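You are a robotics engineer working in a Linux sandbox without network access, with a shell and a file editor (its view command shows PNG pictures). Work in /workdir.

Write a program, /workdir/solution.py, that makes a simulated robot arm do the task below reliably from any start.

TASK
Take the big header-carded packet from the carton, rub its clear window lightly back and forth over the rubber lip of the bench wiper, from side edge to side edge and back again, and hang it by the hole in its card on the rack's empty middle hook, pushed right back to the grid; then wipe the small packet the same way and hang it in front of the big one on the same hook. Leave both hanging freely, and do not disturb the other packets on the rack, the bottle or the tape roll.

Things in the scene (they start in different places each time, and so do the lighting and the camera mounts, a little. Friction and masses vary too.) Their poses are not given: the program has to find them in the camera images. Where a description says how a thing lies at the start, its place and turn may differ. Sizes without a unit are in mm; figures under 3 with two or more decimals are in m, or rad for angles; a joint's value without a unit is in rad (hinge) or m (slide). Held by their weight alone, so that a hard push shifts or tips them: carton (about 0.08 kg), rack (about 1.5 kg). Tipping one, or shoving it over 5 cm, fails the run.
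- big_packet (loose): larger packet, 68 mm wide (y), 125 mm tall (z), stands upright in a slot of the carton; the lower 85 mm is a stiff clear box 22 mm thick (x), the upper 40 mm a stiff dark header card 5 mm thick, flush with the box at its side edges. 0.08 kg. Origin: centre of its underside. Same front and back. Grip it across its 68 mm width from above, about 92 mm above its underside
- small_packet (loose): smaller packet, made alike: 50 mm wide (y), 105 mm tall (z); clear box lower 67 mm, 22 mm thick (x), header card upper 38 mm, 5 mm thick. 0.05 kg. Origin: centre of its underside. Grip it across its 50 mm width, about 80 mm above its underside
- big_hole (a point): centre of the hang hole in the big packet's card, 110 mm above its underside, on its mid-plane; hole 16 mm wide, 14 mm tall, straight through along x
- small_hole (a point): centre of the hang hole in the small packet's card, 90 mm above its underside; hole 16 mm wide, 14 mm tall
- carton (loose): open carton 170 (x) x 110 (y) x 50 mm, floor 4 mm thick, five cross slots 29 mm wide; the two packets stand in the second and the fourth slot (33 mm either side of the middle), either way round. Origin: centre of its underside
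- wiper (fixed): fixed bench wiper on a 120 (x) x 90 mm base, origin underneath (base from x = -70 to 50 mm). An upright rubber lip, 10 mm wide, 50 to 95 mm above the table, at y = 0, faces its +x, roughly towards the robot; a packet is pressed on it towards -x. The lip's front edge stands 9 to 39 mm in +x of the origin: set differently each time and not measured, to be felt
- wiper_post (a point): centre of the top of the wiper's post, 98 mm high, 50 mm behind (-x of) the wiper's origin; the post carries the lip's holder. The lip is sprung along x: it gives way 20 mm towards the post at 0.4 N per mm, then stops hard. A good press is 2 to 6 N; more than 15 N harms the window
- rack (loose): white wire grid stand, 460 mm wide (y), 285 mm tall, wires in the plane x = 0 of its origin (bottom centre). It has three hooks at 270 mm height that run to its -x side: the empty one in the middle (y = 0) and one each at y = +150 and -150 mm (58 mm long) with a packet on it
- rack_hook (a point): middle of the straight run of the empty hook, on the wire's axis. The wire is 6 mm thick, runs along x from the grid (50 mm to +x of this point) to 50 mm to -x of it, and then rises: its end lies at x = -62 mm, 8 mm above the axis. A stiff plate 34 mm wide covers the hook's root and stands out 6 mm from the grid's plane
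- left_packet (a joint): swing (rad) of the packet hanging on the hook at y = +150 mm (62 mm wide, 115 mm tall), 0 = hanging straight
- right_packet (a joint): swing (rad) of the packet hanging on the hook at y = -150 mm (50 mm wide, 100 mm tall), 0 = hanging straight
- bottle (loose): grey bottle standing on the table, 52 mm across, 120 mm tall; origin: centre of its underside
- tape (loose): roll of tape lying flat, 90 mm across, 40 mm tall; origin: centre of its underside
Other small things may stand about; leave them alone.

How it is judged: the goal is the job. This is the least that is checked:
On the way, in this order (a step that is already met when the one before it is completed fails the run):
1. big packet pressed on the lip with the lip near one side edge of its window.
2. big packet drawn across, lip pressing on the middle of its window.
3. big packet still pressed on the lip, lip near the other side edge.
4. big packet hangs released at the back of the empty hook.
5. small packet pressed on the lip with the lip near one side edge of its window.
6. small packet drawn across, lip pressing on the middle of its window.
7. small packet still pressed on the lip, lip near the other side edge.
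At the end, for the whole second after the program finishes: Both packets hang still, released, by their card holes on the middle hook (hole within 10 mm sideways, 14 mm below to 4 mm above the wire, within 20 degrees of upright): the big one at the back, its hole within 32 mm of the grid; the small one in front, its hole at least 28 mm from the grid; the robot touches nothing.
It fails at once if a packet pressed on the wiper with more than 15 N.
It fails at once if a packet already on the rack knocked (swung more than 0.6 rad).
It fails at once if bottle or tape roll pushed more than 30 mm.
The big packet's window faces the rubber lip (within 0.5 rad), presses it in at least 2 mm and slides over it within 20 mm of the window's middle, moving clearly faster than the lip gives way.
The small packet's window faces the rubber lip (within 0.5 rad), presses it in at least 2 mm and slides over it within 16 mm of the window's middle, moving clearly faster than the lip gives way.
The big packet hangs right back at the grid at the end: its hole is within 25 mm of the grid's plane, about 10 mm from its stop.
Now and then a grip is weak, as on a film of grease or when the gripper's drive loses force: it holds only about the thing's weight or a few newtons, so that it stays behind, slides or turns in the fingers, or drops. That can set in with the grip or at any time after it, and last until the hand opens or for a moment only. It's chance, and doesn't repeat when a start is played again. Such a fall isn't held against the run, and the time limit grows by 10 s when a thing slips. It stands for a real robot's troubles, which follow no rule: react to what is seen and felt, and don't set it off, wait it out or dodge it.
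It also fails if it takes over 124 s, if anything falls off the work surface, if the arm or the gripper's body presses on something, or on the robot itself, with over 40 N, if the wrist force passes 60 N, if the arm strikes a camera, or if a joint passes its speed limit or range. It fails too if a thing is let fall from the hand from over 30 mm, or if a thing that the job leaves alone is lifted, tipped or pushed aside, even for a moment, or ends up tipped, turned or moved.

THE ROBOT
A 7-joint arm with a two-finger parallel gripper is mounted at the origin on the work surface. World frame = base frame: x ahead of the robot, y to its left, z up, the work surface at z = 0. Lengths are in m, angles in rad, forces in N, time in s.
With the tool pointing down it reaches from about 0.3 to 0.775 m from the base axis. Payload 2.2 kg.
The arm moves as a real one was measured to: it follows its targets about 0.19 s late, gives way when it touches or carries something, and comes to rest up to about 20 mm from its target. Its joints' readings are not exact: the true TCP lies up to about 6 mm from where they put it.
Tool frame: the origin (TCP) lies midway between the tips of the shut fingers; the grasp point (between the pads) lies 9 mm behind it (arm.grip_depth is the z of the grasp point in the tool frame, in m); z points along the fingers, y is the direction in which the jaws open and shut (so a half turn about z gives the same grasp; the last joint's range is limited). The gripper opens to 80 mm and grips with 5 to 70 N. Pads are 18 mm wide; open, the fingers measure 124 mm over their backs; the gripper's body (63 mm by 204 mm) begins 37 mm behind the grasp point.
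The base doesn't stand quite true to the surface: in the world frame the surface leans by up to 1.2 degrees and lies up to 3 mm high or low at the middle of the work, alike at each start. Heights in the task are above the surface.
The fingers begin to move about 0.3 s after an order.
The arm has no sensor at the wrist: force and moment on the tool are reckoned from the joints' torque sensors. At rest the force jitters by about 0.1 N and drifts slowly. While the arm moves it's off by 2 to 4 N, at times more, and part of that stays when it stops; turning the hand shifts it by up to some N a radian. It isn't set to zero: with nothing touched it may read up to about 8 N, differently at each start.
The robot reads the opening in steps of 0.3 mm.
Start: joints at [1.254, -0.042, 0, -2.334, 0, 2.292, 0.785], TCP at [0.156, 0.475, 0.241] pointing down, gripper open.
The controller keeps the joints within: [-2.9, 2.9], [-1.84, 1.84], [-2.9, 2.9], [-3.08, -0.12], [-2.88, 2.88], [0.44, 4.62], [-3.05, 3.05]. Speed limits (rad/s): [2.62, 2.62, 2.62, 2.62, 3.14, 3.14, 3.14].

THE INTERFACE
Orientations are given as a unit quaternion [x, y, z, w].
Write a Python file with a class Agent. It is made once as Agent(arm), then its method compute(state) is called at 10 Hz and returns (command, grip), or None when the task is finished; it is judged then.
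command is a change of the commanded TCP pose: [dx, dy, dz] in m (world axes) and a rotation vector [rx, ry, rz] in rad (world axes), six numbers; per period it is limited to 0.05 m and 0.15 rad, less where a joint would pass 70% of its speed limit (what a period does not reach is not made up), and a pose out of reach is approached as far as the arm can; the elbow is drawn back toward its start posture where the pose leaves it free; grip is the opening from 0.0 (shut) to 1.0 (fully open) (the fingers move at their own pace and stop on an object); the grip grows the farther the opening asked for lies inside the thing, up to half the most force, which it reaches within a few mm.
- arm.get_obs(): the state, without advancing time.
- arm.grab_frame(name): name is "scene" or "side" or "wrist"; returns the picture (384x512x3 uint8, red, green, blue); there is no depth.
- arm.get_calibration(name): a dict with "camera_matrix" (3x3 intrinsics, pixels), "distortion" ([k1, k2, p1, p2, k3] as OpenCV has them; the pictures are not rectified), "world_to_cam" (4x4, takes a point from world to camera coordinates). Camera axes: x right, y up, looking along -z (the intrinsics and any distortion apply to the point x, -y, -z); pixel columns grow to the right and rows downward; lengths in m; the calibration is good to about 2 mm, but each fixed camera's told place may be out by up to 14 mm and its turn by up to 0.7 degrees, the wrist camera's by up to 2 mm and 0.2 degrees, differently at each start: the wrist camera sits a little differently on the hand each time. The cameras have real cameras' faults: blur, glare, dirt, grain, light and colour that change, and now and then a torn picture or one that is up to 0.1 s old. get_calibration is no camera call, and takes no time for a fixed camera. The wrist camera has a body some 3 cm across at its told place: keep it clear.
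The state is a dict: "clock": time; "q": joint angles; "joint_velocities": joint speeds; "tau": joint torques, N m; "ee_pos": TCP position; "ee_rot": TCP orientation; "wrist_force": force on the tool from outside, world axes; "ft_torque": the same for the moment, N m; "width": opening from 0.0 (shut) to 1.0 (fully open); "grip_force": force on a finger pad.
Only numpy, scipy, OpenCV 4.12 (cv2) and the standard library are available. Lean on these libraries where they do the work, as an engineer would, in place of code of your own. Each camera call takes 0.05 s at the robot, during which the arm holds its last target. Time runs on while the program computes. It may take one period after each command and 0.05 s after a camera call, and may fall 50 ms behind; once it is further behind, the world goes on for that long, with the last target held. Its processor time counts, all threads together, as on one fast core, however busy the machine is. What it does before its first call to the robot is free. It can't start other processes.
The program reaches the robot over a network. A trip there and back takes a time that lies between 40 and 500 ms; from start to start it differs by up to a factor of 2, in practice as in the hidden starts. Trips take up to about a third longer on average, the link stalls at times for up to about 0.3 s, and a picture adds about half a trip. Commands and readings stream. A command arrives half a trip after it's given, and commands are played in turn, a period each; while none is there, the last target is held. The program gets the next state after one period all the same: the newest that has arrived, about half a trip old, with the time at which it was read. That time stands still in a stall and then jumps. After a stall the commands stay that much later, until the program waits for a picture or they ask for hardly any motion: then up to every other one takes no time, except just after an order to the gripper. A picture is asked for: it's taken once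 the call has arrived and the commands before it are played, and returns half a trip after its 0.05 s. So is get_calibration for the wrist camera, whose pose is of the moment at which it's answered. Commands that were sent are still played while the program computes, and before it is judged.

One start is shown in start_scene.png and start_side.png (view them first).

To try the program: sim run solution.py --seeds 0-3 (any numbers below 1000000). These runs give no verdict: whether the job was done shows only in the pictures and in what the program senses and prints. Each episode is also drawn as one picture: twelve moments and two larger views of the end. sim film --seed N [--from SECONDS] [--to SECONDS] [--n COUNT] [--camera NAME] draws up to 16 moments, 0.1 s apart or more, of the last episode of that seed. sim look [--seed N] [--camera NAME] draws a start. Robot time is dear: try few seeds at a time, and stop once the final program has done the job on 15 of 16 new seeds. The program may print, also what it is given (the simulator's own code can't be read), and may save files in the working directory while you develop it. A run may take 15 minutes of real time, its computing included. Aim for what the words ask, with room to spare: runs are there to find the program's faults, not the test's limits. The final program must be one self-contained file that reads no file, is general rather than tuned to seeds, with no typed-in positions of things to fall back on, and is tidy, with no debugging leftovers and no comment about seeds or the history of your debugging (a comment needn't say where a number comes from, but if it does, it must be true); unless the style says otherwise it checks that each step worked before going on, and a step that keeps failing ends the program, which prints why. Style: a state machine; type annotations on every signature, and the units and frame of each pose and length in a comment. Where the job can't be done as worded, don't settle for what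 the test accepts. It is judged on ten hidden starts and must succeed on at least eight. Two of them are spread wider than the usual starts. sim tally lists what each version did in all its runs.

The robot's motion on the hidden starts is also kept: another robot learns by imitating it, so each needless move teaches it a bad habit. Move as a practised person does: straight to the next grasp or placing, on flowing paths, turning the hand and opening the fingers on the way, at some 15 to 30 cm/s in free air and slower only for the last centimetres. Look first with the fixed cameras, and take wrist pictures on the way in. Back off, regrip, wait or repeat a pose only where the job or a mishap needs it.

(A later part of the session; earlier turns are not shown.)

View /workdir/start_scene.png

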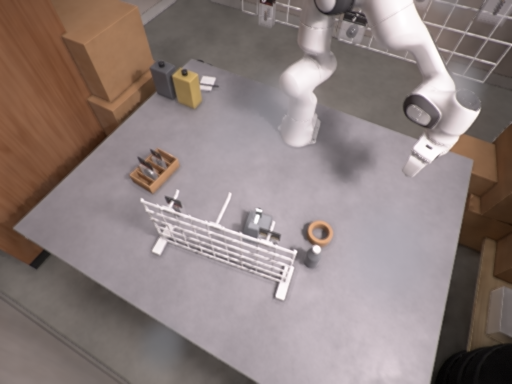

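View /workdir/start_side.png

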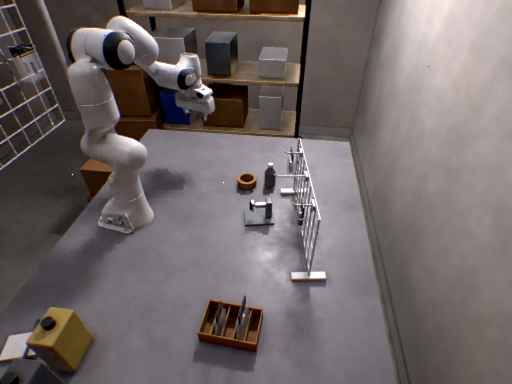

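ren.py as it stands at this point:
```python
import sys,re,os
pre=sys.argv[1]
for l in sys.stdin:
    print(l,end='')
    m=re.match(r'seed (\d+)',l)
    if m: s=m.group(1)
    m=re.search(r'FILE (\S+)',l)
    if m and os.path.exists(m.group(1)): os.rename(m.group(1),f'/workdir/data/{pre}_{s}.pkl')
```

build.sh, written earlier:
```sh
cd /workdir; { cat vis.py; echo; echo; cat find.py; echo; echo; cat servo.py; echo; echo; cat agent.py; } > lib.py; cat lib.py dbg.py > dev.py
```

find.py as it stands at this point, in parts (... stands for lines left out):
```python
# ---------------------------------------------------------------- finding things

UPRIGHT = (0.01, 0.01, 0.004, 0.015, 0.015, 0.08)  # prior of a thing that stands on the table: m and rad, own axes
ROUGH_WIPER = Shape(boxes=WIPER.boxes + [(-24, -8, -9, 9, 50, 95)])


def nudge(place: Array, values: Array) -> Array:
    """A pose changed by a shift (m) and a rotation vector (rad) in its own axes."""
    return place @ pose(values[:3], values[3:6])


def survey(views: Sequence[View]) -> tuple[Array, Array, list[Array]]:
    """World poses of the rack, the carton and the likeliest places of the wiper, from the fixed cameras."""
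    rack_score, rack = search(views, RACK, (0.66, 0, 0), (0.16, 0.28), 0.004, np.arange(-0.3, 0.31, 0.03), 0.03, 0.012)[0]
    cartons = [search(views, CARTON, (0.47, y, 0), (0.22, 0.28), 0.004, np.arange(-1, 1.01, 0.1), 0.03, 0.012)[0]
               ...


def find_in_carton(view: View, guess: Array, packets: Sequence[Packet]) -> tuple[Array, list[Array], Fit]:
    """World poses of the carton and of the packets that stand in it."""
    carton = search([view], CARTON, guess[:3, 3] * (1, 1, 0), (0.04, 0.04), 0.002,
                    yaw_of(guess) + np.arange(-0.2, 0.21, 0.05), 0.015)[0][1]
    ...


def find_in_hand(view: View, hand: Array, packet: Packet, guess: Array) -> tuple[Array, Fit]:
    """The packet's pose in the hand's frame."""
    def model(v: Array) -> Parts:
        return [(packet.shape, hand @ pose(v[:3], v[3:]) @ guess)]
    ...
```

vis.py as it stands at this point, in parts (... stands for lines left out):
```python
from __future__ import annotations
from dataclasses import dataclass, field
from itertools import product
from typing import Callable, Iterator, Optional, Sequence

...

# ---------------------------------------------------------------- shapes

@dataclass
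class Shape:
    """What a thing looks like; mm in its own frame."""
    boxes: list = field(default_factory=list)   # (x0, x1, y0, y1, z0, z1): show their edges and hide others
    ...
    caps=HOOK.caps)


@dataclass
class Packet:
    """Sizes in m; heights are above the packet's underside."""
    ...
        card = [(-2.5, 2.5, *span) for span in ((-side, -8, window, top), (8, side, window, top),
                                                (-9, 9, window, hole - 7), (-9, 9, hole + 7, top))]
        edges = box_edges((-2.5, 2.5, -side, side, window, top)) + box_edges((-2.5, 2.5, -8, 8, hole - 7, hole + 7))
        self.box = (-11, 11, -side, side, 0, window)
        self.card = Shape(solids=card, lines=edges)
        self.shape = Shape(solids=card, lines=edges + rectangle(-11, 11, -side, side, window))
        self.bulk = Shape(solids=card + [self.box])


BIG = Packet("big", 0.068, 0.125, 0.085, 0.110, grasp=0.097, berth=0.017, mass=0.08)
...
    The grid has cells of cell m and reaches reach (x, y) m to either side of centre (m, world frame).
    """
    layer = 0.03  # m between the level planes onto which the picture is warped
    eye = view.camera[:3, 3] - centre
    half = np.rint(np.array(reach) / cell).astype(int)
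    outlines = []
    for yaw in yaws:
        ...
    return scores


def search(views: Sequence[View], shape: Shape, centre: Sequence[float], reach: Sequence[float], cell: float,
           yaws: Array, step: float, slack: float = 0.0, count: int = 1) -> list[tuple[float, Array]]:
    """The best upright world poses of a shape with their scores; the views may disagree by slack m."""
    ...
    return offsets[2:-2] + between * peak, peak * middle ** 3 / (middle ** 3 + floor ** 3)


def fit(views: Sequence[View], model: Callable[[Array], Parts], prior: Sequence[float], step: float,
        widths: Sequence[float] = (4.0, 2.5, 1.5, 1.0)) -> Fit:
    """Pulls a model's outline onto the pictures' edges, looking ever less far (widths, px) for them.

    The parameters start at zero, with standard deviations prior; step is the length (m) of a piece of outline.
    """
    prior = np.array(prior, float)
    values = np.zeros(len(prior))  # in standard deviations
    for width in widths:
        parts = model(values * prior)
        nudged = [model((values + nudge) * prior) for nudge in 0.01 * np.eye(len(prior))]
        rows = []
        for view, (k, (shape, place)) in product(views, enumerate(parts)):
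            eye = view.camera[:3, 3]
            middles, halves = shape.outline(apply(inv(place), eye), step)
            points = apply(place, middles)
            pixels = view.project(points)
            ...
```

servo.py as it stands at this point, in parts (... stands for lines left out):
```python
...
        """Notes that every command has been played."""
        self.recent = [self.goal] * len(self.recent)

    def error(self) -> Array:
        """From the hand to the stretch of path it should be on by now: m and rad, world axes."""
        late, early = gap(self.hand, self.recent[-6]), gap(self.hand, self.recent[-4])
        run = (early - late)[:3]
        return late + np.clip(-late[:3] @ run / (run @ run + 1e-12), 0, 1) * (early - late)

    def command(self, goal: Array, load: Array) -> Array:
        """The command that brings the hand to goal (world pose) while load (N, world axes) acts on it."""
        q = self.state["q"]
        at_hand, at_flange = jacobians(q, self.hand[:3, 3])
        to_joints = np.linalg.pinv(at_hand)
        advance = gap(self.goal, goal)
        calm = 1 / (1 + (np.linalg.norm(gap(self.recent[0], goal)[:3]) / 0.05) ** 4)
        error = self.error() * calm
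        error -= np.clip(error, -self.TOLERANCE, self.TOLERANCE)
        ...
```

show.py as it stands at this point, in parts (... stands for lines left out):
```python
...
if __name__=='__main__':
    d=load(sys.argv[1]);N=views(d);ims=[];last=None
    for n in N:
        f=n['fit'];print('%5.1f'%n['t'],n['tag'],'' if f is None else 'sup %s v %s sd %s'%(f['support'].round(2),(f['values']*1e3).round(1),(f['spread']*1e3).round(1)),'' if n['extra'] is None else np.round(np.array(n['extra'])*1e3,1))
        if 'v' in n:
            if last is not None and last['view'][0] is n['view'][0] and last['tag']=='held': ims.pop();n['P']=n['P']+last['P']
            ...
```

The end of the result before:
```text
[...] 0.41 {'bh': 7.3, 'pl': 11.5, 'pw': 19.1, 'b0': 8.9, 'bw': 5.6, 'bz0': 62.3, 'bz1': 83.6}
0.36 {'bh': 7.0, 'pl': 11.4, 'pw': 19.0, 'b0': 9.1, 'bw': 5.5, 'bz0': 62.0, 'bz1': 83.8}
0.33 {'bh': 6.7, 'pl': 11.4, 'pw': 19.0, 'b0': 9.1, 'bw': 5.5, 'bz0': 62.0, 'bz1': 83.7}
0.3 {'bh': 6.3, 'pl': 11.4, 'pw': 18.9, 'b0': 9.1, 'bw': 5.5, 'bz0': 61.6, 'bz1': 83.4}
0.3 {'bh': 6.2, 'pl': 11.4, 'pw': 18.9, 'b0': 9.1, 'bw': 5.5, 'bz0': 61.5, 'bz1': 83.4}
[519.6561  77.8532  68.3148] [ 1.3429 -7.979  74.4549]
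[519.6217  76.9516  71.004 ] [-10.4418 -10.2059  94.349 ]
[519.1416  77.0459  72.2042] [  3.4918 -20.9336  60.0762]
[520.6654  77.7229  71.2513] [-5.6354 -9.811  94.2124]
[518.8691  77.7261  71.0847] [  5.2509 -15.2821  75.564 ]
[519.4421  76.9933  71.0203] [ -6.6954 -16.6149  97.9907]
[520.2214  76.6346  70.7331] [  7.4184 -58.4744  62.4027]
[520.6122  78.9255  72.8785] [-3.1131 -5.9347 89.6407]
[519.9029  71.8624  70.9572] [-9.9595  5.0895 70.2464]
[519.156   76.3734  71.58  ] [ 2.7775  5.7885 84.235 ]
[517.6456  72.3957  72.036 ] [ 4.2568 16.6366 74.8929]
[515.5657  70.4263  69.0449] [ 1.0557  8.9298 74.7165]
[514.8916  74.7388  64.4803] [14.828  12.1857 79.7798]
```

```bash
cd /workdir; python3 - <<'E'
import re
s=open('vis.py').read()
a=s.index("WIPER = Shape(");b=s.index("@dataclass\nclass Packet")
s=s[:a]+'''WIPER = Shape(boxes=[(-50, 70, -45, 45, 0, 8), (38.5, 61.5, -19, 19, 8, 98), (9, 38.5, -5.5, 5.5, 62, 84)])
LIP = Shape(boxes=[(8, 16, -11, 11, 50, 95)], wires=[((5, 0, 55), (5, 0, 90), 5)],
            caps=[((5, 0, 90), (-1, 0, 0.3), 5)])  # its origin lies under its front edge
HOOK = Shape(wires=[((-100, 0, 270), (-6, 0, 270), 2.8), ((-112, 0, 278), (-100, 0, 270), 2.8)],
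             caps=[((-112, 0, 278), (-12, 0, 8), 2.8)])
FEET = [(-60, 60, y - 15, y + 15, 0, 15.5) for y in (-230, 230)]
SIDE_HOOKS = [((-58, y, 270), (-6, y, 270), 2.8) for y in (-150, 150)]
POSTS = [((0, y, 16), (0, y, 285), 3.5) for y in (-230, 230)]
UPRIGHTS = [((-0.7, y, 20), (-0.7, y, 285), 1.9) for y in np.linspace(-230, 230, 10)[1:-1]]
RAILS = [((2.7, -230, z), (2.7, 230, z), 2.4) for z in np.linspace(22.4, 285.5, 6)]
RACK = Shape(boxes=FEET, wires=HOOK.wires + SIDE_HOOKS + POSTS + RAILS[::5])  # as seen from afar
GRID = Shape(boxes=FEET + [(-6, 1, -17, 17, 258, 281)], wires=SIDE_HOOKS + POSTS + UPRIGHTS + RAILS)


'''+s[b:]
s=s.replace('''        self.box = (-11, 11, -side, side, 0, window)
        self.card = Shape(solids=card, lines=edges)
        self.shape = Shape(solids=card, lines=edges + rectangle(-11, 11, -side, side, window))
        self.bulk = Shape(solids=card + [self.box])
''','''        self.card = Shape(solids=card, lines=edges)
        self.shape = Shape(boxes=[(-11, 11, -side, side, 0, window)], solids=card, lines=edges)
''')
s=s.replace("def search(views","def search(views")
s=s.replace('''def fit(views: Sequence[View], model: Callable[[Array], Parts], prior: Sequence[float], step: float,''','''def fit(view: View, model: Callable[[Array], Parts], prior: Sequence[float], steps: Sequence[float],''')
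s=s.replace("step is the length (m) of a piece of outline.","steps is the length (m) of each part's pieces of outline.")
s=s.replace("for view, (k, (shape, place)) in product(views, enumerate(parts)):\n            eye = view.camera[:3, 3]\n","for k, ((shape, place), step) in enumerate(zip(parts, steps)):\n")
s=s.replace("    values = np.zeros(len(prior))  # in st","    eye = view.camera[:3, 3]\n    values = np.zeros(len(prior))  # in st")
open('vis.py','w').write(s)
s=open('servo.py').read()
a=s.index("    def error(");b=s.index("    def command(")
s=s[:a]+'''    def error(self) -> Array:
        """From the hand to the nearest place where, given the link's delay, it should be by now: m and rad, world axes."""
        gaps = np.array([gap(self.hand, goal) for goal in self.recent[:-3]])
        runs = np.diff(gaps, axis=0)
        shares = -(gaps[:-1, :3] * runs[:, :3]).sum(1) / ((runs[:, :3] ** 2).sum(1) + 1e-12)
        nearest = gaps[:-1] + np.clip(shares, 0, 1)[:, None] * runs
        return nearest[np.linalg.norm(nearest[:, :3], axis=1).argmin()]

    def hand_before(self, age: float) -> Array:
        """The hand's world pose age seconds before the newest reading, if it has been creeping steadily."""
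        return moved(self.hand, -age * jacobians(self.state["q"], self.hand[:3, 3])[0] @ self.state["joint_velocities"])

'''+s[b:]
open('servo.py','w').write(s)
E
cat > find.py <<'E'
# ---------------------------------------------------------------- finding things

UPRIGHT = (0.01, 0.01, 0.004, 0.015, 0.015, 0.08)  # prior of a thing that stands on the table: m and rad, own axes
ROUGH_WIPER = Shape(boxes=WIPER.boxes + [(-24, -8, -9, 9, 50, 95)])
KNEE = shift(-0.1, 0, 0.27)  # where the empty hook starts to rise, in the rack's frame


def nudge(place: Array, values: Array) -> Array:
    """A pose changed by a shift (m) and a rotation vector (rad) in its own axes."""
    return place @ pose(values[:3], values[3:6])


def level(place: Array) -> Array:
    """The upright pose on the table under a world pose."""
    return pose(place[:3, 3] * (1, 1, 0), (0, 0, yaw_of(place)))


def spread(limit: float, step: float) -> Array:
    return step * np.arange(-round(limit / step), round(limit / step) + 1)


def survey(views: Sequence[View]) -> tuple[Optional[Array], Optional[Array], list[Array]]:
    """World poses of the rack, the carton and the likeliest places of the wiper, from the fixed cameras."""
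    rack_score, rack = search(views, RACK, (0.66, 0, 0), (0.16, 0.28), 0.004, spread(0.33, 0.03), 0.03, 0.012)[0]
    cartons = [search(views, CARTON, (0.47, y, 0), (0.22, 0.28), 0.004, spread(1.0, 0.1), 0.03, 0.012)[0]
               for y in (-0.28, 0.28)]
    carton_score, carton = max(cartons, key=lambda found: found[0])
    for view in views:
        view.cover((-95, 95, -65, 65, 0, 60), carton)
    wipers = search(views, ROUGH_WIPER, apply(rack, (-0.2, 0, 0)), (0.14, 0.3), 0.004, spread(0.48, 0.12), 0.015, 0.012, 6)
    return (rack if rack_score > 0.2 else None, carton if carton_score > 0.3 else None,
            [wiper for _, wiper in wipers if (inv(rack) @ wiper)[0, 3] < -0.07])


def find_in_carton(view: View, guess: Array, packets: Sequence[Packet]) -> tuple[Array, list[Array], Fit]:
    """World poses of the carton and of the packets that stand in it."""
    carton = search([view], CARTON, level(guess)[:3, 3], (0.04, 0.04), 0.002, yaw_of(guess) + spread(0.2, 0.05), 0.015)[0][1]
    trials = []
    for side in (0.033, -0.033):
        found = [search([view], packet.card, apply(carton, (x, 0, 0.004)), (0.008, 0.024), 0.001,
                        yaw_of(carton) + spread(0.12, 0.04), 0.006)[0] for packet, x in zip(packets, (side, -side))]
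        trials.append((sum(score for score, _ in found), [inv(carton) @ place for _, place in found]))
    slots = max(trials, key=lambda trial: trial[0])[1]

    def model(v: Array) -> Parts:
        base = nudge(carton, v)
        return [(CARTON, base)] + [(packet.card, base @ slot @ pose((x, y, 0), (0, pitch, yaw)))
                                   for packet, slot, (x, y, pitch, yaw) in zip(packets, slots, v[6:].reshape(-1, 4))]

    result = fit(view, model, UPRIGHT + (0.003, 0.005, 0.005, 0.05) * len(packets), (0.01, 0.005, 0.005), (2.5, 1.5, 1.0))
    places = [place for _, place in model(result.values)]
    return places[0], places[1:], result


def find_in_hand(view: View, hand: Array, packet: Packet, guess: Array) -> tuple[Array, Fit]:
    """The packet's pose in the hand's frame."""
    def model(v: Array) -> Parts:
        return [(packet.shape, hand @ pose(v[:3], v[3:]) @ guess)]

    result = fit(view, model, (0.002, 0.002, 0.002, 0.01, 0.04, 0.01), (0.005,), (6, 4, 2.5, 1.5))
    return pose(result.values[:3], result.values[3:]) @ guess, result


def fit_wiper(view: View, wiper: Array, lip: float, widths: Sequence[float]) -> tuple[Array, float, Fit]:
    """The wiper's world pose, and how far (m) the lip's front edge stands from its origin towards the robot."""
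    top = shift(z=0.08)

    def model(v: Array) -> Parts:
        place = nudge(wiper @ top, v) @ inv(top)
        return [(WIPER, place), (LIP, place @ shift(-lip - v[6]))]

    result = fit(view, model, UPRIGHT + (0.005,), (0.006, 0.003), widths)
    return model(result.values)[0][1], lip + result.values[6], result


def find_lip(view: View, wiper: Array) -> float:
    """How far (m) the lip's front edge stands from the wiper's origin, to about a millimetre."""
    lip = search([view], LIP, apply(wiper, (-0.016, 0, 0)), (0.026, 0.01), 0.001, np.array([yaw_of(wiper)]), 0.003)[0][1]
    return -(inv(wiper) @ lip)[0, 3]


def find_wiper(view: View, guess: Array) -> tuple[Array, float, Fit]:
    """As fit_wiper, from a guess that may be some centimetres out."""
    wiper = search([view], WIPER, level(guess)[:3, 3], (0.044, 0.044), 0.002, yaw_of(guess) + spread(0.5, 0.05), 0.008)[0][1]
    return fit_wiper(view, wiper, find_lip(view, wiper), (2.5, 1.5, 1.0))


def fit_rack(view: View, guess: Array, widths: Sequence[float] = (6, 4, 2.5, 1.5, 1.0)) -> tuple[Array, Fit]:
    """The rack's world pose, from a guess that is right to a few millimetres."""
    def model(v: Array) -> Parts:
        place = nudge(guess @ KNEE, v) @ inv(KNEE)
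        return [(HOOK, place), (GRID, place)]

    result = fit(view, model, (0.005, 0.005, 0.004, 0.015, 0.015, 0.04), (0.002, 0.015), widths)
    return model(result.values)[0][1], result


def find_rack(view: View, guess: Array) -> tuple[Array, Fit]:
    """As fit_rack, from a guess that may be some centimetres out."""
    whole = Shape(boxes=FEET, wires=HOOK.wires + POSTS + UPRIGHTS + RAILS)
    guess = search([view], whole, level(guess)[:3, 3], (0.04, 0.04), 0.002, yaw_of(guess) + spread(0.08, 0.02), 0.015)[0][1]
    guess = search([view], HOOK, guess[:3, 3], (0.014, 0.014), 0.001, np.array([yaw_of(guess)]), 0.003)[0][1]
    return fit_rack(view, guess)
E
cat > agent.py <<'E'
# ---------------------------------------------------------------- keeping clear

FAST, NEAR, SLOW = 0.27, 0.12, 0.03  # m/s

# Balls (x, y, z, radius; mm in the hand's frame) that enclose the camera, the fingers, the gripper's body and the wrist.
BODY = MM * np.array([(74, 0, 82, 20)] + [(0, y, z, 16) for y in (-48, 48) for z in (5, 30)]
                     + [(0, y, z, 29) for y in range(-76, 77, 19) for z in (60, 85)]
                     + [(0, y, 130, 28) for y in (-70, 70)] + [(0, 0, z, 45) for z in range(130, 320, 15)])
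# Points (mm in the rack's frame) on what faces the robot: the hooks, the packets on them and the grid.
FRONT = MM * np.array([(-115, 0, 279), (-103, 0, 268)] + [(-73, y, 277) for y in (-150, 150)]
                      + [(-45, y + dy, z) for y in (-150, 0, 150) for dy in (-32, 0, 32) for z in range(160, 290, 25)]
                      + [(-4, y, z) for y in range(-232, 233, 29) for z in range(8, 290, 28)])


def lean(angle: float) -> Array:
    """Turns a frame so that its z axis leans back towards the robot by angle (rad)."""
    return pose(rotvec=(0, -angle, 0))


def intrusion(hand: Array, rack: Array, margin: float, balls: Array = BODY) -> float:
    """How far (m) the hand must back away from the rack to be margin m clear of it; both poses are the world's."""
    offsets = apply(inv(rack) @ hand, balls[:, :3])[:, None] - FRONT
    room = (balls[:, 3:] + margin) ** 2 - offsets[..., 1] ** 2 - offsets[..., 2] ** 2
    return float(np.max(offsets[..., 0][room > 0] + np.sqrt(room[room > 0]), initial=0.0))


def cramp(hand: Array) -> float:
    """How much (m) nearer the shoulder this world pose of the hand brings the wrist than the elbow can fold."""
    wrist = apply(hand, (0, 0, 0.21))
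    wrist -= 0.088 * unit(np.cross(hand[:3, 2], np.cross(wrist * (1, 1, 0), hand[:3, 2])))
    return max(0.0, np.sqrt(max(0.225 ** 2 - (wrist[2] - 0.333) ** 2, 0)) - np.hypot(*wrist[:2]))


def eased(hand: Array, rack: Array, margin: float, balls: Array = BODY) -> Array:
    """The nearby world pose of the hand that the arm reaches and that is clear of the rack."""
    hand = pose(cramp(hand) * unit(hand[:3, 3] * (1, 1, 0))) @ hand
    return pose(-intrusion(hand, rack, margin, balls) * rack[:3, 0]) @ hand


def route(start: Array, end: Array, rack: Array, margin: float, balls: Array, depth: int = 3) -> list[Array]:
    """World poses of the hand, end included, that lead from start past the rack and the robot's own base."""
    change = gap(start, end)
    length = np.linalg.norm(change[:3])
    if depth == 0 or length < 0.04:
        return [end]
    worst, via = 0.006, None
    for share in np.linspace(0, 1, 2 + int(length / 0.025))[1:-1]:
        straight = moved(start, share * change)
        clear = eased(straight, rack, min(margin, 0.006 + 0.4 * length * min(share, 1 - share)), balls)
        detour = np.linalg.norm(clear[:3, 3] - straight[:3, 3])
        if detour > worst:
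            worst, via = detour, clear
    if via is None:
        return [end]
    return route(start, via, rack, margin, balls, depth - 1) + route(via, end, rack, margin, balls, depth - 1)


# ---------------------------------------------------------------- the job

LEAN = 0.25          # rad that the hand leans back from a packet: keeps the wrist off the hooks and the grid in view
PRESS = 0.009        # m that the lip is pushed in
LIP_SPRING = 400.0   # N/m
SEEN = 0.33          # least share of an outline that must lie on edges for a thing to count as seen


class Step(Enum):
    SURVEY = "look with the fixed cameras"
    LOCATE = "find the packet"
    GRASP = "grasp the packet"
    FIND_WIPER = "find the wiper"
    PRESS = "press the packet on the lip"
    RUB = "rub the packet over the lip"
    FIND_HOOK = "find the hook"
    THREAD = "thread the packet on the hook"
    RELEASE = "leave the packet hanging"
    SET_DOWN = "set the packet down for a new grip"
    SEEK = "find the lost packet"
    DONE = "finish"


class Mishap(Exception):
    """Breaks off a step and names the one that deals with what went wrong."""

    def __init__(self, remedy: Step, why: str) -> None:
        super().__init__(why)
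        self.remedy = remedy


Moves = Generator[Array, None, None]  # yields the hand's next world pose once a period
Phase = Generator[Array, None, Step]  # the same, and returns the step that follows


class Agent:
    TRIES = 4  # mishaps in one step, for one packet, that end the program

    def __init__(self, arm: Any) -> None:
        self.arm = arm
        self.servo: Optional[Servo] = None
        self.lens: Optional[Lens] = None        # of the wrist camera
        self.mount = np.eye(4)                  # the wrist camera in the hand's frame
        self.rack = self.carton = self.wiper = self.place = np.eye(4)  # world poses; place is the standing packet's
        self.other_wipers: list[Array] = []     # world poses to try if the wiper is not at the first
        self.rack_known = False                 # whether the wrist camera has seen the rack
        self.lip = 0.009                        # m from the wiper's origin to the free lip's front edge
        self.depth = PRESS                      # m that the packet is moved in beyond the free lip's front edge
        self.side = 1.0                         # sign of the packet's offset along the wiper's y at the start of the rub
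        self.tilt = 0.0                         # rad that the packet leans back while it is rubbed
        self.todo = [BIG, SMALL]
        self.held: Optional[Array] = None       # the packet's pose in the hand's frame
        self.wiped = False
        self.grip = 1.0                         # opening asked for, 0 to 1
        self.push = np.zeros(3)                 # N, world axes, expected on the packet from what it touches
        self.mishaps: Counter = Counter()
        self.machine = self.run()

    def compute(self, state: dict) -> Optional[tuple[Array, float]]:
        if self.servo is None:
            self.servo = Servo(state, self.arm.grip_depth)
        self.servo.read(state)
        goal = next(self.machine, None)
        if goal is None:
            return None
        weight = 0.0 if self.held is None else 9.81 * self.packet.mass
        return self.servo.command(goal, self.push - (0, 0, weight)), self.grip

    def run(self) -> Moves:
        step = Step.SURVEY
        while step is not Step.DONE:
            try:
                step = yield from getattr(self, step.name.lower())()
            except Mishap as mishap:
                self.mishaps[step] += 1
                self.push = np.zeros(3)
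                print(f"{self.servo.state['clock']:.1f} s, {self.packet.name} packet, {step.value}: {mishap}")
                if self.mishaps[step] >= self.TRIES:
                    print(f"Giving up: failed {self.TRIES} times to {step.value}.")
                    return
                step = mishap.remedy

    def note(self, *a): pass

    @property
    def packet(self) -> Packet:
        return self.todo[0]

    @property
    def margin(self) -> float:
        """Room (m) to leave the rack."""
        return 0.015 if self.rack_known else 0.025

    # ------------------------------------------------------------ moving and sensing

    def balls(self) -> Array:
        """BODY and the packet in the hand."""
        if self.held is None:
            return BODY
        side = self.packet.width / 2 - 0.01
        centres = [(0, y, z) for y in (-side, 0, side) for z in np.linspace(0.01, self.packet.height - 0.01, 6)]
        return np.vstack([BODY, np.c_[apply(self.held, centres), np.full(len(centres), 0.015)]])

    def way(self, end: Array, start: Optional[Array] = None) -> list[tuple[Array, float]]:
        """Fast legs through free air to a world pose of the hand."""
        start = self.servo.goal if start is None else start
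        return [(via, FAST) for via in route(start, end, self.rack, self.margin, self.balls())]

    def clear(self, hand: Array) -> Array:
        return eased(hand, self.rack, self.margin, self.balls())

    def go(self, *legs: tuple[Array, float], hold: int = 0, blend: int = 5) -> Moves:
        """Moves through legs of (world pose of the hand, m/s), then holds the last for some periods."""
        path = flow(self.servo.goal, legs, blend) if legs else []
        for goal in path + [legs[-1][0] if legs else self.servo.goal] * hold:
            if self.held is not None and self.servo.state["width"] * 0.08 < self.packet.width - 0.008:
                self.held = None
                raise Mishap(Step.SEEK, "it slipped out of the fingers")
            yield goal

    def settle(self, tolerance: float, periods: int) -> Moves:
        """Holds the pose until the hand is within tolerance (m) of it, for some periods at most."""
        for _ in range(periods):
            if np.linalg.norm(gap(self.servo.hand, self.servo.goal)[:3]) < tolerance:
                return
            yield from self.go(hold=1)

    def let_go(self) -> Moves:
        self.grip, self.held = min(1.0, (self.packet.width + 0.022) / 0.08), None
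        for _ in range(20):
            yield self.servo.goal
            if self.servo.state["width"] * 0.08 > self.packet.width + 0.002:
                return
        raise Mishap(Step.DONE, "the fingers do not open")

    def look(self) -> View:
        """A wrist picture, taken at rest."""
        picture = self.arm.grab_frame("wrist")
        self.servo.read(self.arm.get_obs())
        self.servo.rested()
        return View(picture, self.lens, self.servo.hand_before(0.15) @ self.mount)

    def look_with_packet(self, check: bool = True) -> View:
        """As look; also measures how the packet sits in the hand, and checks that it has not slipped."""
        view = self.look()
        hand = view.camera @ inv(self.mount)
        held, result = find_in_hand(view, hand, self.packet, self.held)
        slip = gap(self.held @ shift(z=self.packet.grasp), held @ shift(z=self.packet.grasp))
        self.note('held', view, [(self.packet.shape, hand @ held)], result, slip)
        if result.support[0] > SEEN:
            self.held = held
        view.blinds.append((self.packet.shape, hand @ self.held))
        return view

    def wiping(self, depth: float, y: float, held: Array, tilt: float) -> Array:
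        """The hand's world pose with the window depth m beyond the free lip's edge and its middle y m beside it."""
        lip_foot = self.wiper @ shift(depth - self.lip, y, 0.055)
        below_middle = 0.0175 - min(0.008, 0.1 * tilt)  # m; a leaning window rests on the lip's foot
        return lip_foot @ lean(tilt) @ shift(-0.011, 0, below_middle - self.packet.window / 2) @ inv(held)

    def crowding(self, held: Array, tilt: float) -> float:
        """How far (m) rubbing the packet, held so and tilted so, would bring the hand too near the rack."""
        return max(intrusion(self.wiping(PRESS, y, held, tilt), self.rack, 0.015) for y in spread(0.03, 0.015))

    def hanging(self, x: float, y: float, z: float) -> Array:
        """The hand's world pose with the packet upright and its hole at (x, y, z) m in the rack's frame."""
        return self.rack @ shift(x, y, z - self.packet.hole) @ inv(self.held)

    # ------------------------------------------------------------ steps

    def survey(self) -> Phase:
        views = []
        for name in ("scene", "side"):
            lens = Lens(self.arm.get_calibration(name))
            views.append(View(self.arm.grab_frame(name), lens, lens.pose))
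        self.lens = Lens(self.arm.get_calibration("wrist"))
        self.servo.read(self.arm.get_obs())
        self.mount = inv(self.servo.hand) @ self.lens.pose
        rack, carton, wipers = survey(views)
        yield self.servo.goal
        if rack is None or carton is None or not wipers:
            raise Mishap(Step.SURVEY, "the rack, the carton or the wiper is not to be seen")
        self.rack, self.carton, (self.wiper, *self.other_wipers) = rack, carton, wipers
        for v in views: self.note('fixed', v, [(RACK, self.rack), (CARTON, self.carton), (WIPER, self.wiper)], None, None)
        return Step.LOCATE

    def locate(self) -> Phase:
        yield from self.go(*self.way(self.clear(level(self.carton) @ shift(-0.045, 0, 0.19) @ lean(LEAN))), hold=3)
        view = self.look()
        carton, places, result = find_in_carton(view, self.carton, self.todo)
        self.note('carton', view, [(CARTON, carton)] + [(k.card, t) for k, t in zip(self.todo, places)], result, gap(self.carton, carton))
        if result.support[0] < SEEN:
            raise Mishap(Step.LOCATE, "the carton is not to be seen")
        self.carton, self.place = carton, places[0]
        if result.support[1] < SEEN:
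            raise Mishap(Step.LOCATE, "the packet is not to be seen")
        return Step.GRASP

    def grasp(self) -> Phase:
        packet = self.packet

        def awkwardness(angle: float) -> float:
            hand = shift(z=packet.grasp) @ lean(angle)
            return (intrusion(self.place @ hand, self.rack, self.margin) + self.crowding(inv(hand), 0.0)
                    + cramp(self.place @ hand) + cramp(self.wiping(-0.035, 0, inv(hand), 0.0)) + 0.01 * abs(angle - LEAN))

        angle = min((0.1, 0.15, 0.2, LEAN, 0.3), key=awkwardness)
        grasp = self.place @ shift(z=packet.grasp) @ lean(angle)
        self.grip = min(1.0, (packet.width + 0.022) / 0.08)
        above = shift(z=packet.height - packet.grasp + 0.028) @ grasp
        yield from self.go((above, NEAR), (shift(z=0.015) @ grasp, 0.08), (grasp, 0.05))
        yield from self.settle(0.003, 8)
        self.grip = (packet.width - 0.02) / 0.08
        for _ in range(15):
            yield grasp
            if self.servo.state["grip_force"] > 20:
                break
        state = self.servo.state
        if abs(state["width"] * 0.08 - packet.width) > 0.005 or state["grip_force"] < 20:
            yield from self.let_go()
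            yield from self.go((above, NEAR))
            raise Mishap(Step.LOCATE, f"the fingers hold {state['width'] * 80:.0f} mm with {state['grip_force']:.0f} N")
        self.held = inv(self.servo.hand) @ self.place
        self.note('grasped', None, None, None, np.r_[angle, gap(grasp, self.servo.hand)])
        return Step.FIND_HOOK if self.wiped else Step.FIND_WIPER

    def lift(self) -> list[tuple[Array, float]]:
        """Legs that take a standing packet out of the carton and above the things on the table."""
        start = self.servo.goal
        height = (start @ self.held)[2, 3]
        if height > 0.06:
            return [(start, FAST)]
        free = shift(z=0.06 - height) @ start
        return [(free, 0.15)] + self.way(self.clear(shift(z=0.135 - height) @ start), free)

    def find_wiper(self) -> Phase:
        legs = self.lift()
        spot = self.clear(level(self.wiper) @ shift(-0.09, 0, 0.14) @ inv(self.held))
        yield from self.go(*legs, *self.way(spot, legs[-1][0]), hold=3)
        view = self.look_with_packet()
        wiper, lip, result = find_wiper(view, self.wiper)
        self.note('wiper', view, [(WIPER, wiper), (LIP, wiper @ shift(-lip))], result, np.r_[lip, gap(self.wiper, wiper)])
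        if result.support.min() < SEEN or not 0.005 < lip < 0.043:
            if self.mishaps[Step.FIND_WIPER] and self.other_wipers:
                self.wiper = self.other_wipers.pop(0)
            raise Mishap(Step.FIND_WIPER, "the wiper is not to be seen")
        self.wiper, self.lip, self.depth = wiper, lip, PRESS
        self.tilt = min(np.arange(0, 0.31, 0.05), key=lambda tilt: self.crowding(self.held, tilt) + 0.03 * tilt)
        self.side = -np.sign((inv(self.rack) @ self.wiper)[1, 3])
        return Step.PRESS

    def at_lip(self, depth: float, side: float) -> Array:
        """The hand's world pose with the lip near one side edge of the window (side = 1 or -1)."""
        return self.wiping(depth, side * (self.packet.width / 2 - 0.005), self.held, self.tilt)

    def measure_press(self) -> float:
        """How far (m) the lip is pushed in; also corrects the wiper's pose."""
        view = self.look_with_packet()
        wiper, lip, result = fit_wiper(view, self.wiper, self.lip - self.depth, (8, 5, 2.5, 1.5))
        self.note('press', view, [(WIPER, wiper), (LIP, wiper @ shift(-lip))], result, np.r_[self.lip - lip, self.tilt, (inv(wiper) @ view.camera @ inv(self.mount) @ self.held)[1, 3], gap(self.wiper@shift(z=.08), wiper@shift(z=.08))])
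        return self.lip - lip

    def press(self) -> Phase:
        before = shift(z=0.02) @ self.at_lip(-0.028, self.side)
        yield from self.go(*self.way(before), (self.at_lip(-0.008, self.side), NEAR), (self.at_lip(0.0, self.side), 0.04), blend=4)
        self.push = -LIP_SPRING * self.depth * self.wiper[:3, 0]
        yield from self.go((self.at_lip(self.depth, self.side), SLOW), hold=3, blend=2)
        self.measure_press()
        return Step.RUB

    def rub(self) -> Phase:
        for side in (-self.side, self.side):
            self.push = -LIP_SPRING * self.depth * self.wiper[:3, :3] @ (1, 0.5 * side, 0)
            yield from self.go((self.at_lip(self.depth, side), 0.05), hold=2, blend=3)
            yield from self.settle(0.004, 8)
        self.measure_press()
        self.push, self.wiped = np.zeros(3), True
        return Step.FIND_HOOK

    def find_hook(self) -> Phase:
        here = self.servo.goal
        on_lip = np.linalg.norm(gap(here, self.at_lip(self.depth, self.side))[:3]) < 0.02
        legs = [(shift(z=0.01) @ self.at_lip(-0.015, self.side), NEAR)] if on_lip else self.lift()
        if not self.rack_known:
            yield from self.go(*legs, *self.way(self.hanging(-0.16, 0, 0.29), legs[-1][0]), hold=3)
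            view = self.look_with_packet()
            rack, result = find_rack(view, self.rack)
            self.note('hook1', view, [(HOOK, rack), (GRID, rack)], result, gap(self.rack@KNEE, rack@KNEE))
            if result.support.min() < SEEN:
                raise Mishap(Step.FIND_HOOK, "the hook is not to be seen")
            self.rack, self.rack_known, legs = rack, True, []
        else:
            legs += self.way(self.hanging(-0.165, 0, 0.277), legs[-1][0])
        yield from self.go(*legs, (self.hanging(-0.137, 0, 0.277), 0.08), hold=4)
        view = self.look_with_packet()
        rack, result = fit_rack(view, self.rack)
        self.note('hook2', view, [(HOOK, rack), (GRID, rack)], result, gap(self.rack@KNEE, rack@KNEE))
        if result.support.min() < SEEN:
            raise Mishap(Step.FIND_HOOK, "the hook is not to be seen")
        self.rack = rack
        return Step.THREAD

    def thread(self) -> Phase:
        yield from self.go((self.hanging(-0.128, 0, 0.277), SLOW), (self.hanging(-0.112, 0, 0.277), 0.025),
                           (self.hanging(-0.098, 0, 0.2705), 0.025), (self.hanging(-0.066, 0, 0.27), 0.05), hold=3, blend=3)
        view = self.look_with_packet()
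        rack, result = fit_rack(view, self.rack)
        self.note('on', view, [(HOOK, rack), (GRID, rack)], result, np.r_[gap(self.rack@KNEE, rack@KNEE), apply(inv(rack) @ view.camera @ inv(self.mount) @ self.held, (0, 0, self.packet.hole))])
        if result.support.min() > SEEN:
            self.rack = rack
        return Step.RELEASE

    def release(self) -> Phase:
        packet = self.packet
        legs = [(self.hanging(-packet.berth - 0.01, 0, 0.27), 0.06)] if packet is BIG else []
        yield from self.go(*legs, (self.hanging(-packet.berth, 0, 0.2675), 0.02), hold=2, blend=3)
        yield from self.settle(0.0015, 6)
        yield from self.let_go()
        up = self.servo.goal @ shift(z=0.055)
        yield from self.go((up, NEAR), (self.rack @ shift(-packet.berth - 0.06, 0, 0.325) @ lean(LEAN), NEAR), hold=3)
        view = self.look()
        rack, result = fit_rack(view, self.rack)
        self.note('hung', view, [(HOOK, rack), (GRID, rack), (packet.card, rack @ shift(-packet.berth, 0, 0.266 - packet.hole))], result, gap(self.rack@KNEE, rack@KNEE))
        self.todo.pop(0)
        self.wiped, self.mishaps = False, Counter()
        return Step.LOCATE if self.todo else Step.DONE

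    def seek(self) -> Phase:
        yield from self.go(hold=5)
        self.note('lost', self.look(), [], None, None)
        return Step.DONE
E
sed -i 's/^from dataclasses/from collections import Counter\nfrom dataclasses/; s/^from itertools/from enum import Enum\nfrom itertools/; s/^from typing.*/from typing import Any, Callable, Generator, Optional, Sequence/' vis.py
sed -i "s/' v %s sd %s'//; s/'sup %s v %s sd %s'%(f\['support'\].round(2),(f\['values'\]\*1e3).round(1),(f\['spread'\]\*1e3).round(1))/'sup %s'%f['support'].round(2)/" show.py
sh build.sh; time sim run dev.py --seeds 28,21,5,6 | python3 ren.py r; for s in 28 21 5 6; do echo == $s; python3 show.py r_$s x; done
```

```text
seed 28: ran (36.65 s, 0.63 s of it while the program computed)
  peaks (forces smoothed over 0.04 s; joint_speed as a share of its limit): {'wrist_N': 53.85, 'joint_speed': 0.67}
  printed:
    11.2 s, big packet, grasp the packet: the fingers hold 77 mm with 21 N
    18.6 s, big packet, grasp the packet: the fingers hold 48 mm with 0 N
    26.1 s, big packet, grasp the packet: the fingers hold 48 mm with 2 N
    27.7 s, big packet, find the packet: the packet is not to be seen
    35.1 s, big packet, grasp the packet: the fingers hold 48 mm with 5 N
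    Giving up: failed 4 times to grasp the packet.
    FILE /workdir/data/tmp_1799221031.6789553_662408297.pkl
seed 21: ran (51.11 s, 1.13 s of it while the program computed)
  peaks (forces smoothed over 0.04 s; joint_speed as a share of its limit): {'wrist_N': 5.23, 'joint_speed': 0.32}
  printed:
    FILE /workdir/data/tmp_1799221040.9745955_188938881.pkl
seed 5: ran (61.92 s, 0.84 s of it while the program computed)
  peaks (forces smoothed over 0.04 s; joint_speed as a share of its limit): {'wrist_N': 5.57, 'joint_speed': 0.56}
  printed:
    39.1 s, small packet, grasp the packet: the fingers hold 30 mm with 0 N
    46.1 s, small packet, grasp the packet: the fingers hold 30 mm with 0 N
    53.0 s, small packet, grasp the packet: the fingers hold 30 mm with 0 N
    60.2 s, small packet, grasp the packet: the fingers hold 30 mm with 0 N
    Giving up: failed 4 times to grasp the packet.
    FILE /workdir/data/tmp_1799221045.5101545_359778049.pkl
seed 6: ran (50.42 s, 1.09 s of it while the program computed)
  peaks (forces smoothed over 0.04 s; joint_speed as a share of its limit): {'wrist_N': 4.56, 'joint_speed': 0.5}
  printed:
    FILE /workdir/data/tmp_1799221042.6199293_75220346.pkl
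seed 5 drawn, picture: /workdir/pics/film_40_5.png
seed 6 drawn, picture: /workdir/pics/film_40_6.png
seed 21 drawn, picture: /workdir/pics/film_40_21.png
seed 28 drawn, picture: /workdir/pics/film_40_28.png
4 run
== 28
  1.4 fixed  
  1.4 fixed  
  5.9 carton sup [0.76 0.48 0.5 ] [  3.6 -14.5  -2.9   0.4   3.8  21.3]
 12.7 carton sup [0.75 0.34 0.52] [ -29.8   -3.5    2.3   -6.3    2.4 -131.9]
 20.0 carton sup [0.64 0.34 0.61] [ 0.9 -2.1 -1.5 -3.5 -7.6 14.3]
 27.7 carton sup [0.66 0.28 0.7 ] [10.1 -4.  -1.   6.7 -9.6 40.8]
 28.9 carton sup [0.69 0.36 0.55] [ -0.1  -2.    0.5 -11.1  13.4   2. ]
== 21
  1.2 fixed  
  1.2 fixed  
  4.9 carton sup [0.68 0.73 0.66] [ 8.2  4.9 -1.1 -6.6 15.  58. ]
  7.5 grasped  [250.    1.3  -0.8  -0.8  -2.    2.8   0.5]
 10.1 held sup [0.53] [ 0.8 -1.   1.1  1.2  4.8 -7. ]
 10.1 wiper sup [0.65 0.68] [ 27.1  10.    2.9  -3.4 -12.6   4.3   5.2]
 12.6 held sup [0.59] [ 0.   0.2 -0.1  9.1  6.3 -4.4]
 12.6 press sup [0.6  0.66] [  8.1   0.  -31.8  -1.3   1.4   0.3   8.6  -0.5  -4. ]
 16.2 held sup [0.67] [ 0.   0.   0.   4.4 -0.1 -3.9]
 16.2 press sup [0.61 0.66] [  8.5   0.  -27.9  -1.4   1.3   0.6   6.8  -6.5 -13.8]
 18.2 held sup [0.55] [ -0.2  -0.2  -0.  -10.6 -10.2   1.6]
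 18.2 hook1 sup [0.71 0.55] [  7.1   5.5   2.7 -11.5  -2.7  18.1]
 19.9 held sup [0.59] [ 0.   0.1  0.   0.7 -0.1  4.2]
 19.9 hook2 sup [0.7  0.52] [ 1.2 -0.6  0.3 -0.3  3.1 -0.3]
 23.1 held sup [0.55] [-0.2  0.1 -0.3  3.5 -2.8  6.1]
 23.1 on sup [0.65 0.39] [  0.6  -1.4   1.8  -0.2  -0.2   0.8 -66.6   1.  266.7]
 27.4 hung sup [0.79 0.32] [ -4.   -1.7  -6.6  -5.3 -37.5   1.7]
 29.4 carton sup [0.75 0.63] [  0.4   0.    1.5  -3.  -10.1  -1.5]
 32.4 grasped  [300.    0.8  -1.6   0.4  -1.4  -1.5   9.5]
 35.3 held sup [0.54] [-0.  -1.9 -0.2  6.6  6.9 -0.3]
 35.3 wiper sup [0.65 0.68] [27.4 -0.  -0.2 -0.3  3.3  3.7 -0.1]
 37.6 held sup [0.62] [ 0.   0.2  0.  10.7 10.6 -4.3]
 37.6 press sup [0.62 0.72] [  8.9   0.  -21.6  -1.2   1.7   1.    6.   -2.7  -2.6]
 40.5 held sup [0.65] [ 0.   0.  -0.   3.6 -0.1 -1. ]
 40.5 press sup [0.66 0.73] [  8.7   0.  -19.4  -0.9   1.9  -0.4   4.3  -4.2  -0. ]
 42.9 held sup [0.58] [ -0.4  -0.1  -0.2 -10.4  -7.6   3. ]
 42.9 hook2 sup [0.68 0.52] [-2.4 -2.5 -1.3 -0.1  0.7  5.2]
 46.0 held sup [0.56] [ 0.3  0.1  0.1  6.1 -5.1 -2.4]
 46.0 on sup [0.65 0.32] [  1.   -1.8  -1.1  -2.6 -25.3   5.3 -66.9   1.8 269.2]
 49.6 hung sup [0.73 0.5 ] [-0.6 -2.5  0.2 -1.4  2.1 -2.2]
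== 5
  1.4 fixed  
  1.4 fixed  
  5.8 carton sup [0.71 0.68 0.68] [  3.7  -0.8  -2.8   1.6  10.6 -21.4]
  8.9 grasped  [250.    1.1  -1.   -1.6   2.9   5.1  -0.4]
 12.8 held sup [0.78] [ 0.7 -1.4 -0.  -2.4  5.2  0.5]
 12.8 wiper sup [0.6  0.76] [ 37.1   7.5  -2.4  -1.9  -5.1   2.1 -25.6]
 15.2 held sup [0.65] [ 0.5  0.1  0.7  5.   9.2 -4.2]
 15.2 press sup [0.53 0.73] [ 11.2   0.  -30.9  -1.8   1.7   0.2  -4.4  -1.8   0.3]
 19.4 held sup [0.66] [ 0.1  0.   0.2 -0.3  3.4 -0.2]
 19.4 press sup [0.52 0.69] [  9.9   0.  -26.9  -2.1   1.7   0.9  -2.8  -3.3  -1.5]
 21.5 held sup [0.75] [ -0.6  -0.1  -0.8  -4.  -11.5   3.6]
 21.5 hook1 sup [0.56 0.52] [ 6.6 -3.2  3.  -5.5  4.1 17. ]
 23.2 held sup [0.73] [ 0.   0.   0.  -0.2  0.5  0.5]
 23.2 hook2 sup [0.55 0.51] [ 0.2 -1.4 -0.3 -2.2  0.9 -2.2]
 26.5 held sup [0.65] [ 0.2  0.1  0.1  2.3 -0.2 -2.8]
 26.5 on sup [0.54 0.39] [ -0.   -1.6   1.9   0.1  -2.4   0.5 -65.4   1.9 267.2]
 31.0 hung sup [0.72 0.35] [-1.5 -2.4 -2.1 -1.9 -3.8  0.6]
 33.8 carton sup [0.65 0.45] [  2.8   0.8   1.2 -17.3 -34.1   5.3]
 40.7 carton sup [0.67 0.56] [-2.8 -0.8 -1.   2.4  6.6 -2.4]
 47.6 carton sup [0.67 0.51] [ 0.1 -0.   0.1 -2.2 -1.9 -0.5]
 54.5 carton sup [0.69 0.49] [-0.  -0.2  0.1 -0.4  0.3 -0.4]
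== 6
  1.2 fixed  
  1.2 fixed  
  3.6 carton sup [0.67 0.76 0.65] [ -6.3  -7.    6.5  -0.4   1.6 -11.4]
  6.5 grasped  [250.    0.3   1.5  -1.1  -6.4  -1.2   5.7]
  9.4 held sup [0.54] [-0.5  0.4  0.1 -7.9  5.6  6.8]
  9.4 wiper sup [0.46 0.59] [ 35.   -3.5 -10.3  -1.3  -5.9   3.4  -6.9]
 11.8 held sup [0.5] [-0.1  0.  -0.1  0.7 17.5  1.7]
 11.8 press sup [0.43 0.45] [  7.9   0.   26.2   1.    2.7  -0.3  10.9 -14.   17.9]
 15.5 held sup [0.49] [ 0.5 -0.2  0.5 -4.7  3.2  1.6]
 15.5 press sup [0.47 0.46] [ 7.8  0.  26.1  0.3  4.3  2.4  6.4 -9.8 17.1]
 17.6 held sup [0.51] [ -0.1   0.1   0.   -1.7 -20.6  -3.9]
 17.6 hook1 sup [0.55 0.45] [  0.5 -10.8   6.5  -7.1   5.2  15.2]
 19.2 held sup [0.47] [ 0.1 -0.1  0.2 -5.5 -6.6  0.3]
 19.2 hook2 sup [0.49 0.44] [-0.3 -0.6  0.3  0.9 -0.5  1.1]
 22.3 held sup [0.47] [-0.6  0.1 -1.1  4.2  5.4 -2. ]
 22.3 on sup [0.46 0.33] [  0.8  -1.9  -0.3  -0.5   0.   -0.7 -66.3   1.2 267.8]
 26.6 hung sup [0.65 0.33] [ -3.4  -3.7  -4.6  -3.8 -40.6  -0.9]
 29.0 carton sup [0.64 0.72] [ 1.6 -0.7  0.2 -0.7 -0.4 -2.3]
 31.6 grasped  [250.    1.7   2.   -0.3  -4.8  -8.2  -2.4]
 34.5 held sup [0.55] [-2.7  0.9  0.2  5.   2.6  5.5]
 34.5 wiper sup [0.5  0.71] [36.6 -0.3  0.6 -0.3 -0.7 12.5 -0.8]
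 36.8 held sup [0.5] [-0.1  0.  -0.2  3.2 11.8  5.5]
 36.8 press sup [0.44 0.51] [  9.3   0.   18.9  -0.2   2.2   1.2   9.  -19.2  18. ]
 39.7 held sup [0.52] [-0.3 -0.  -0.3  1.  -3.   1.8]
 39.7 press sup [0.47 0.5 ] [  7.5   0.   17.8  -0.2   1.9   0.5  11.4 -26.1  21.5]
 42.0 held sup [0.49] [-0.  -0.  -0.  -3.3 -9.5  0.2]
 42.0 hook2 sup [0.39 0.42] [ 0.  -0.9 -0.3 -1.2 -0.  -2.2]
 45.2 held sup [0.51] [ 0.1 -0.  -0.1 -2.5 -0.7  2.9]
 45.2 on sup [0.6  0.32] [  0.6  -1.1   0.2   0.4  -3.5   1.9 -67.    1.3 268.8]
 48.9 hung sup [0.54 0.42] [-0.1 -1.8 -0.4  0.   2.4 -0.5]

real	0m51.236s
user	0m0.051s
sys	0m0.016s
```

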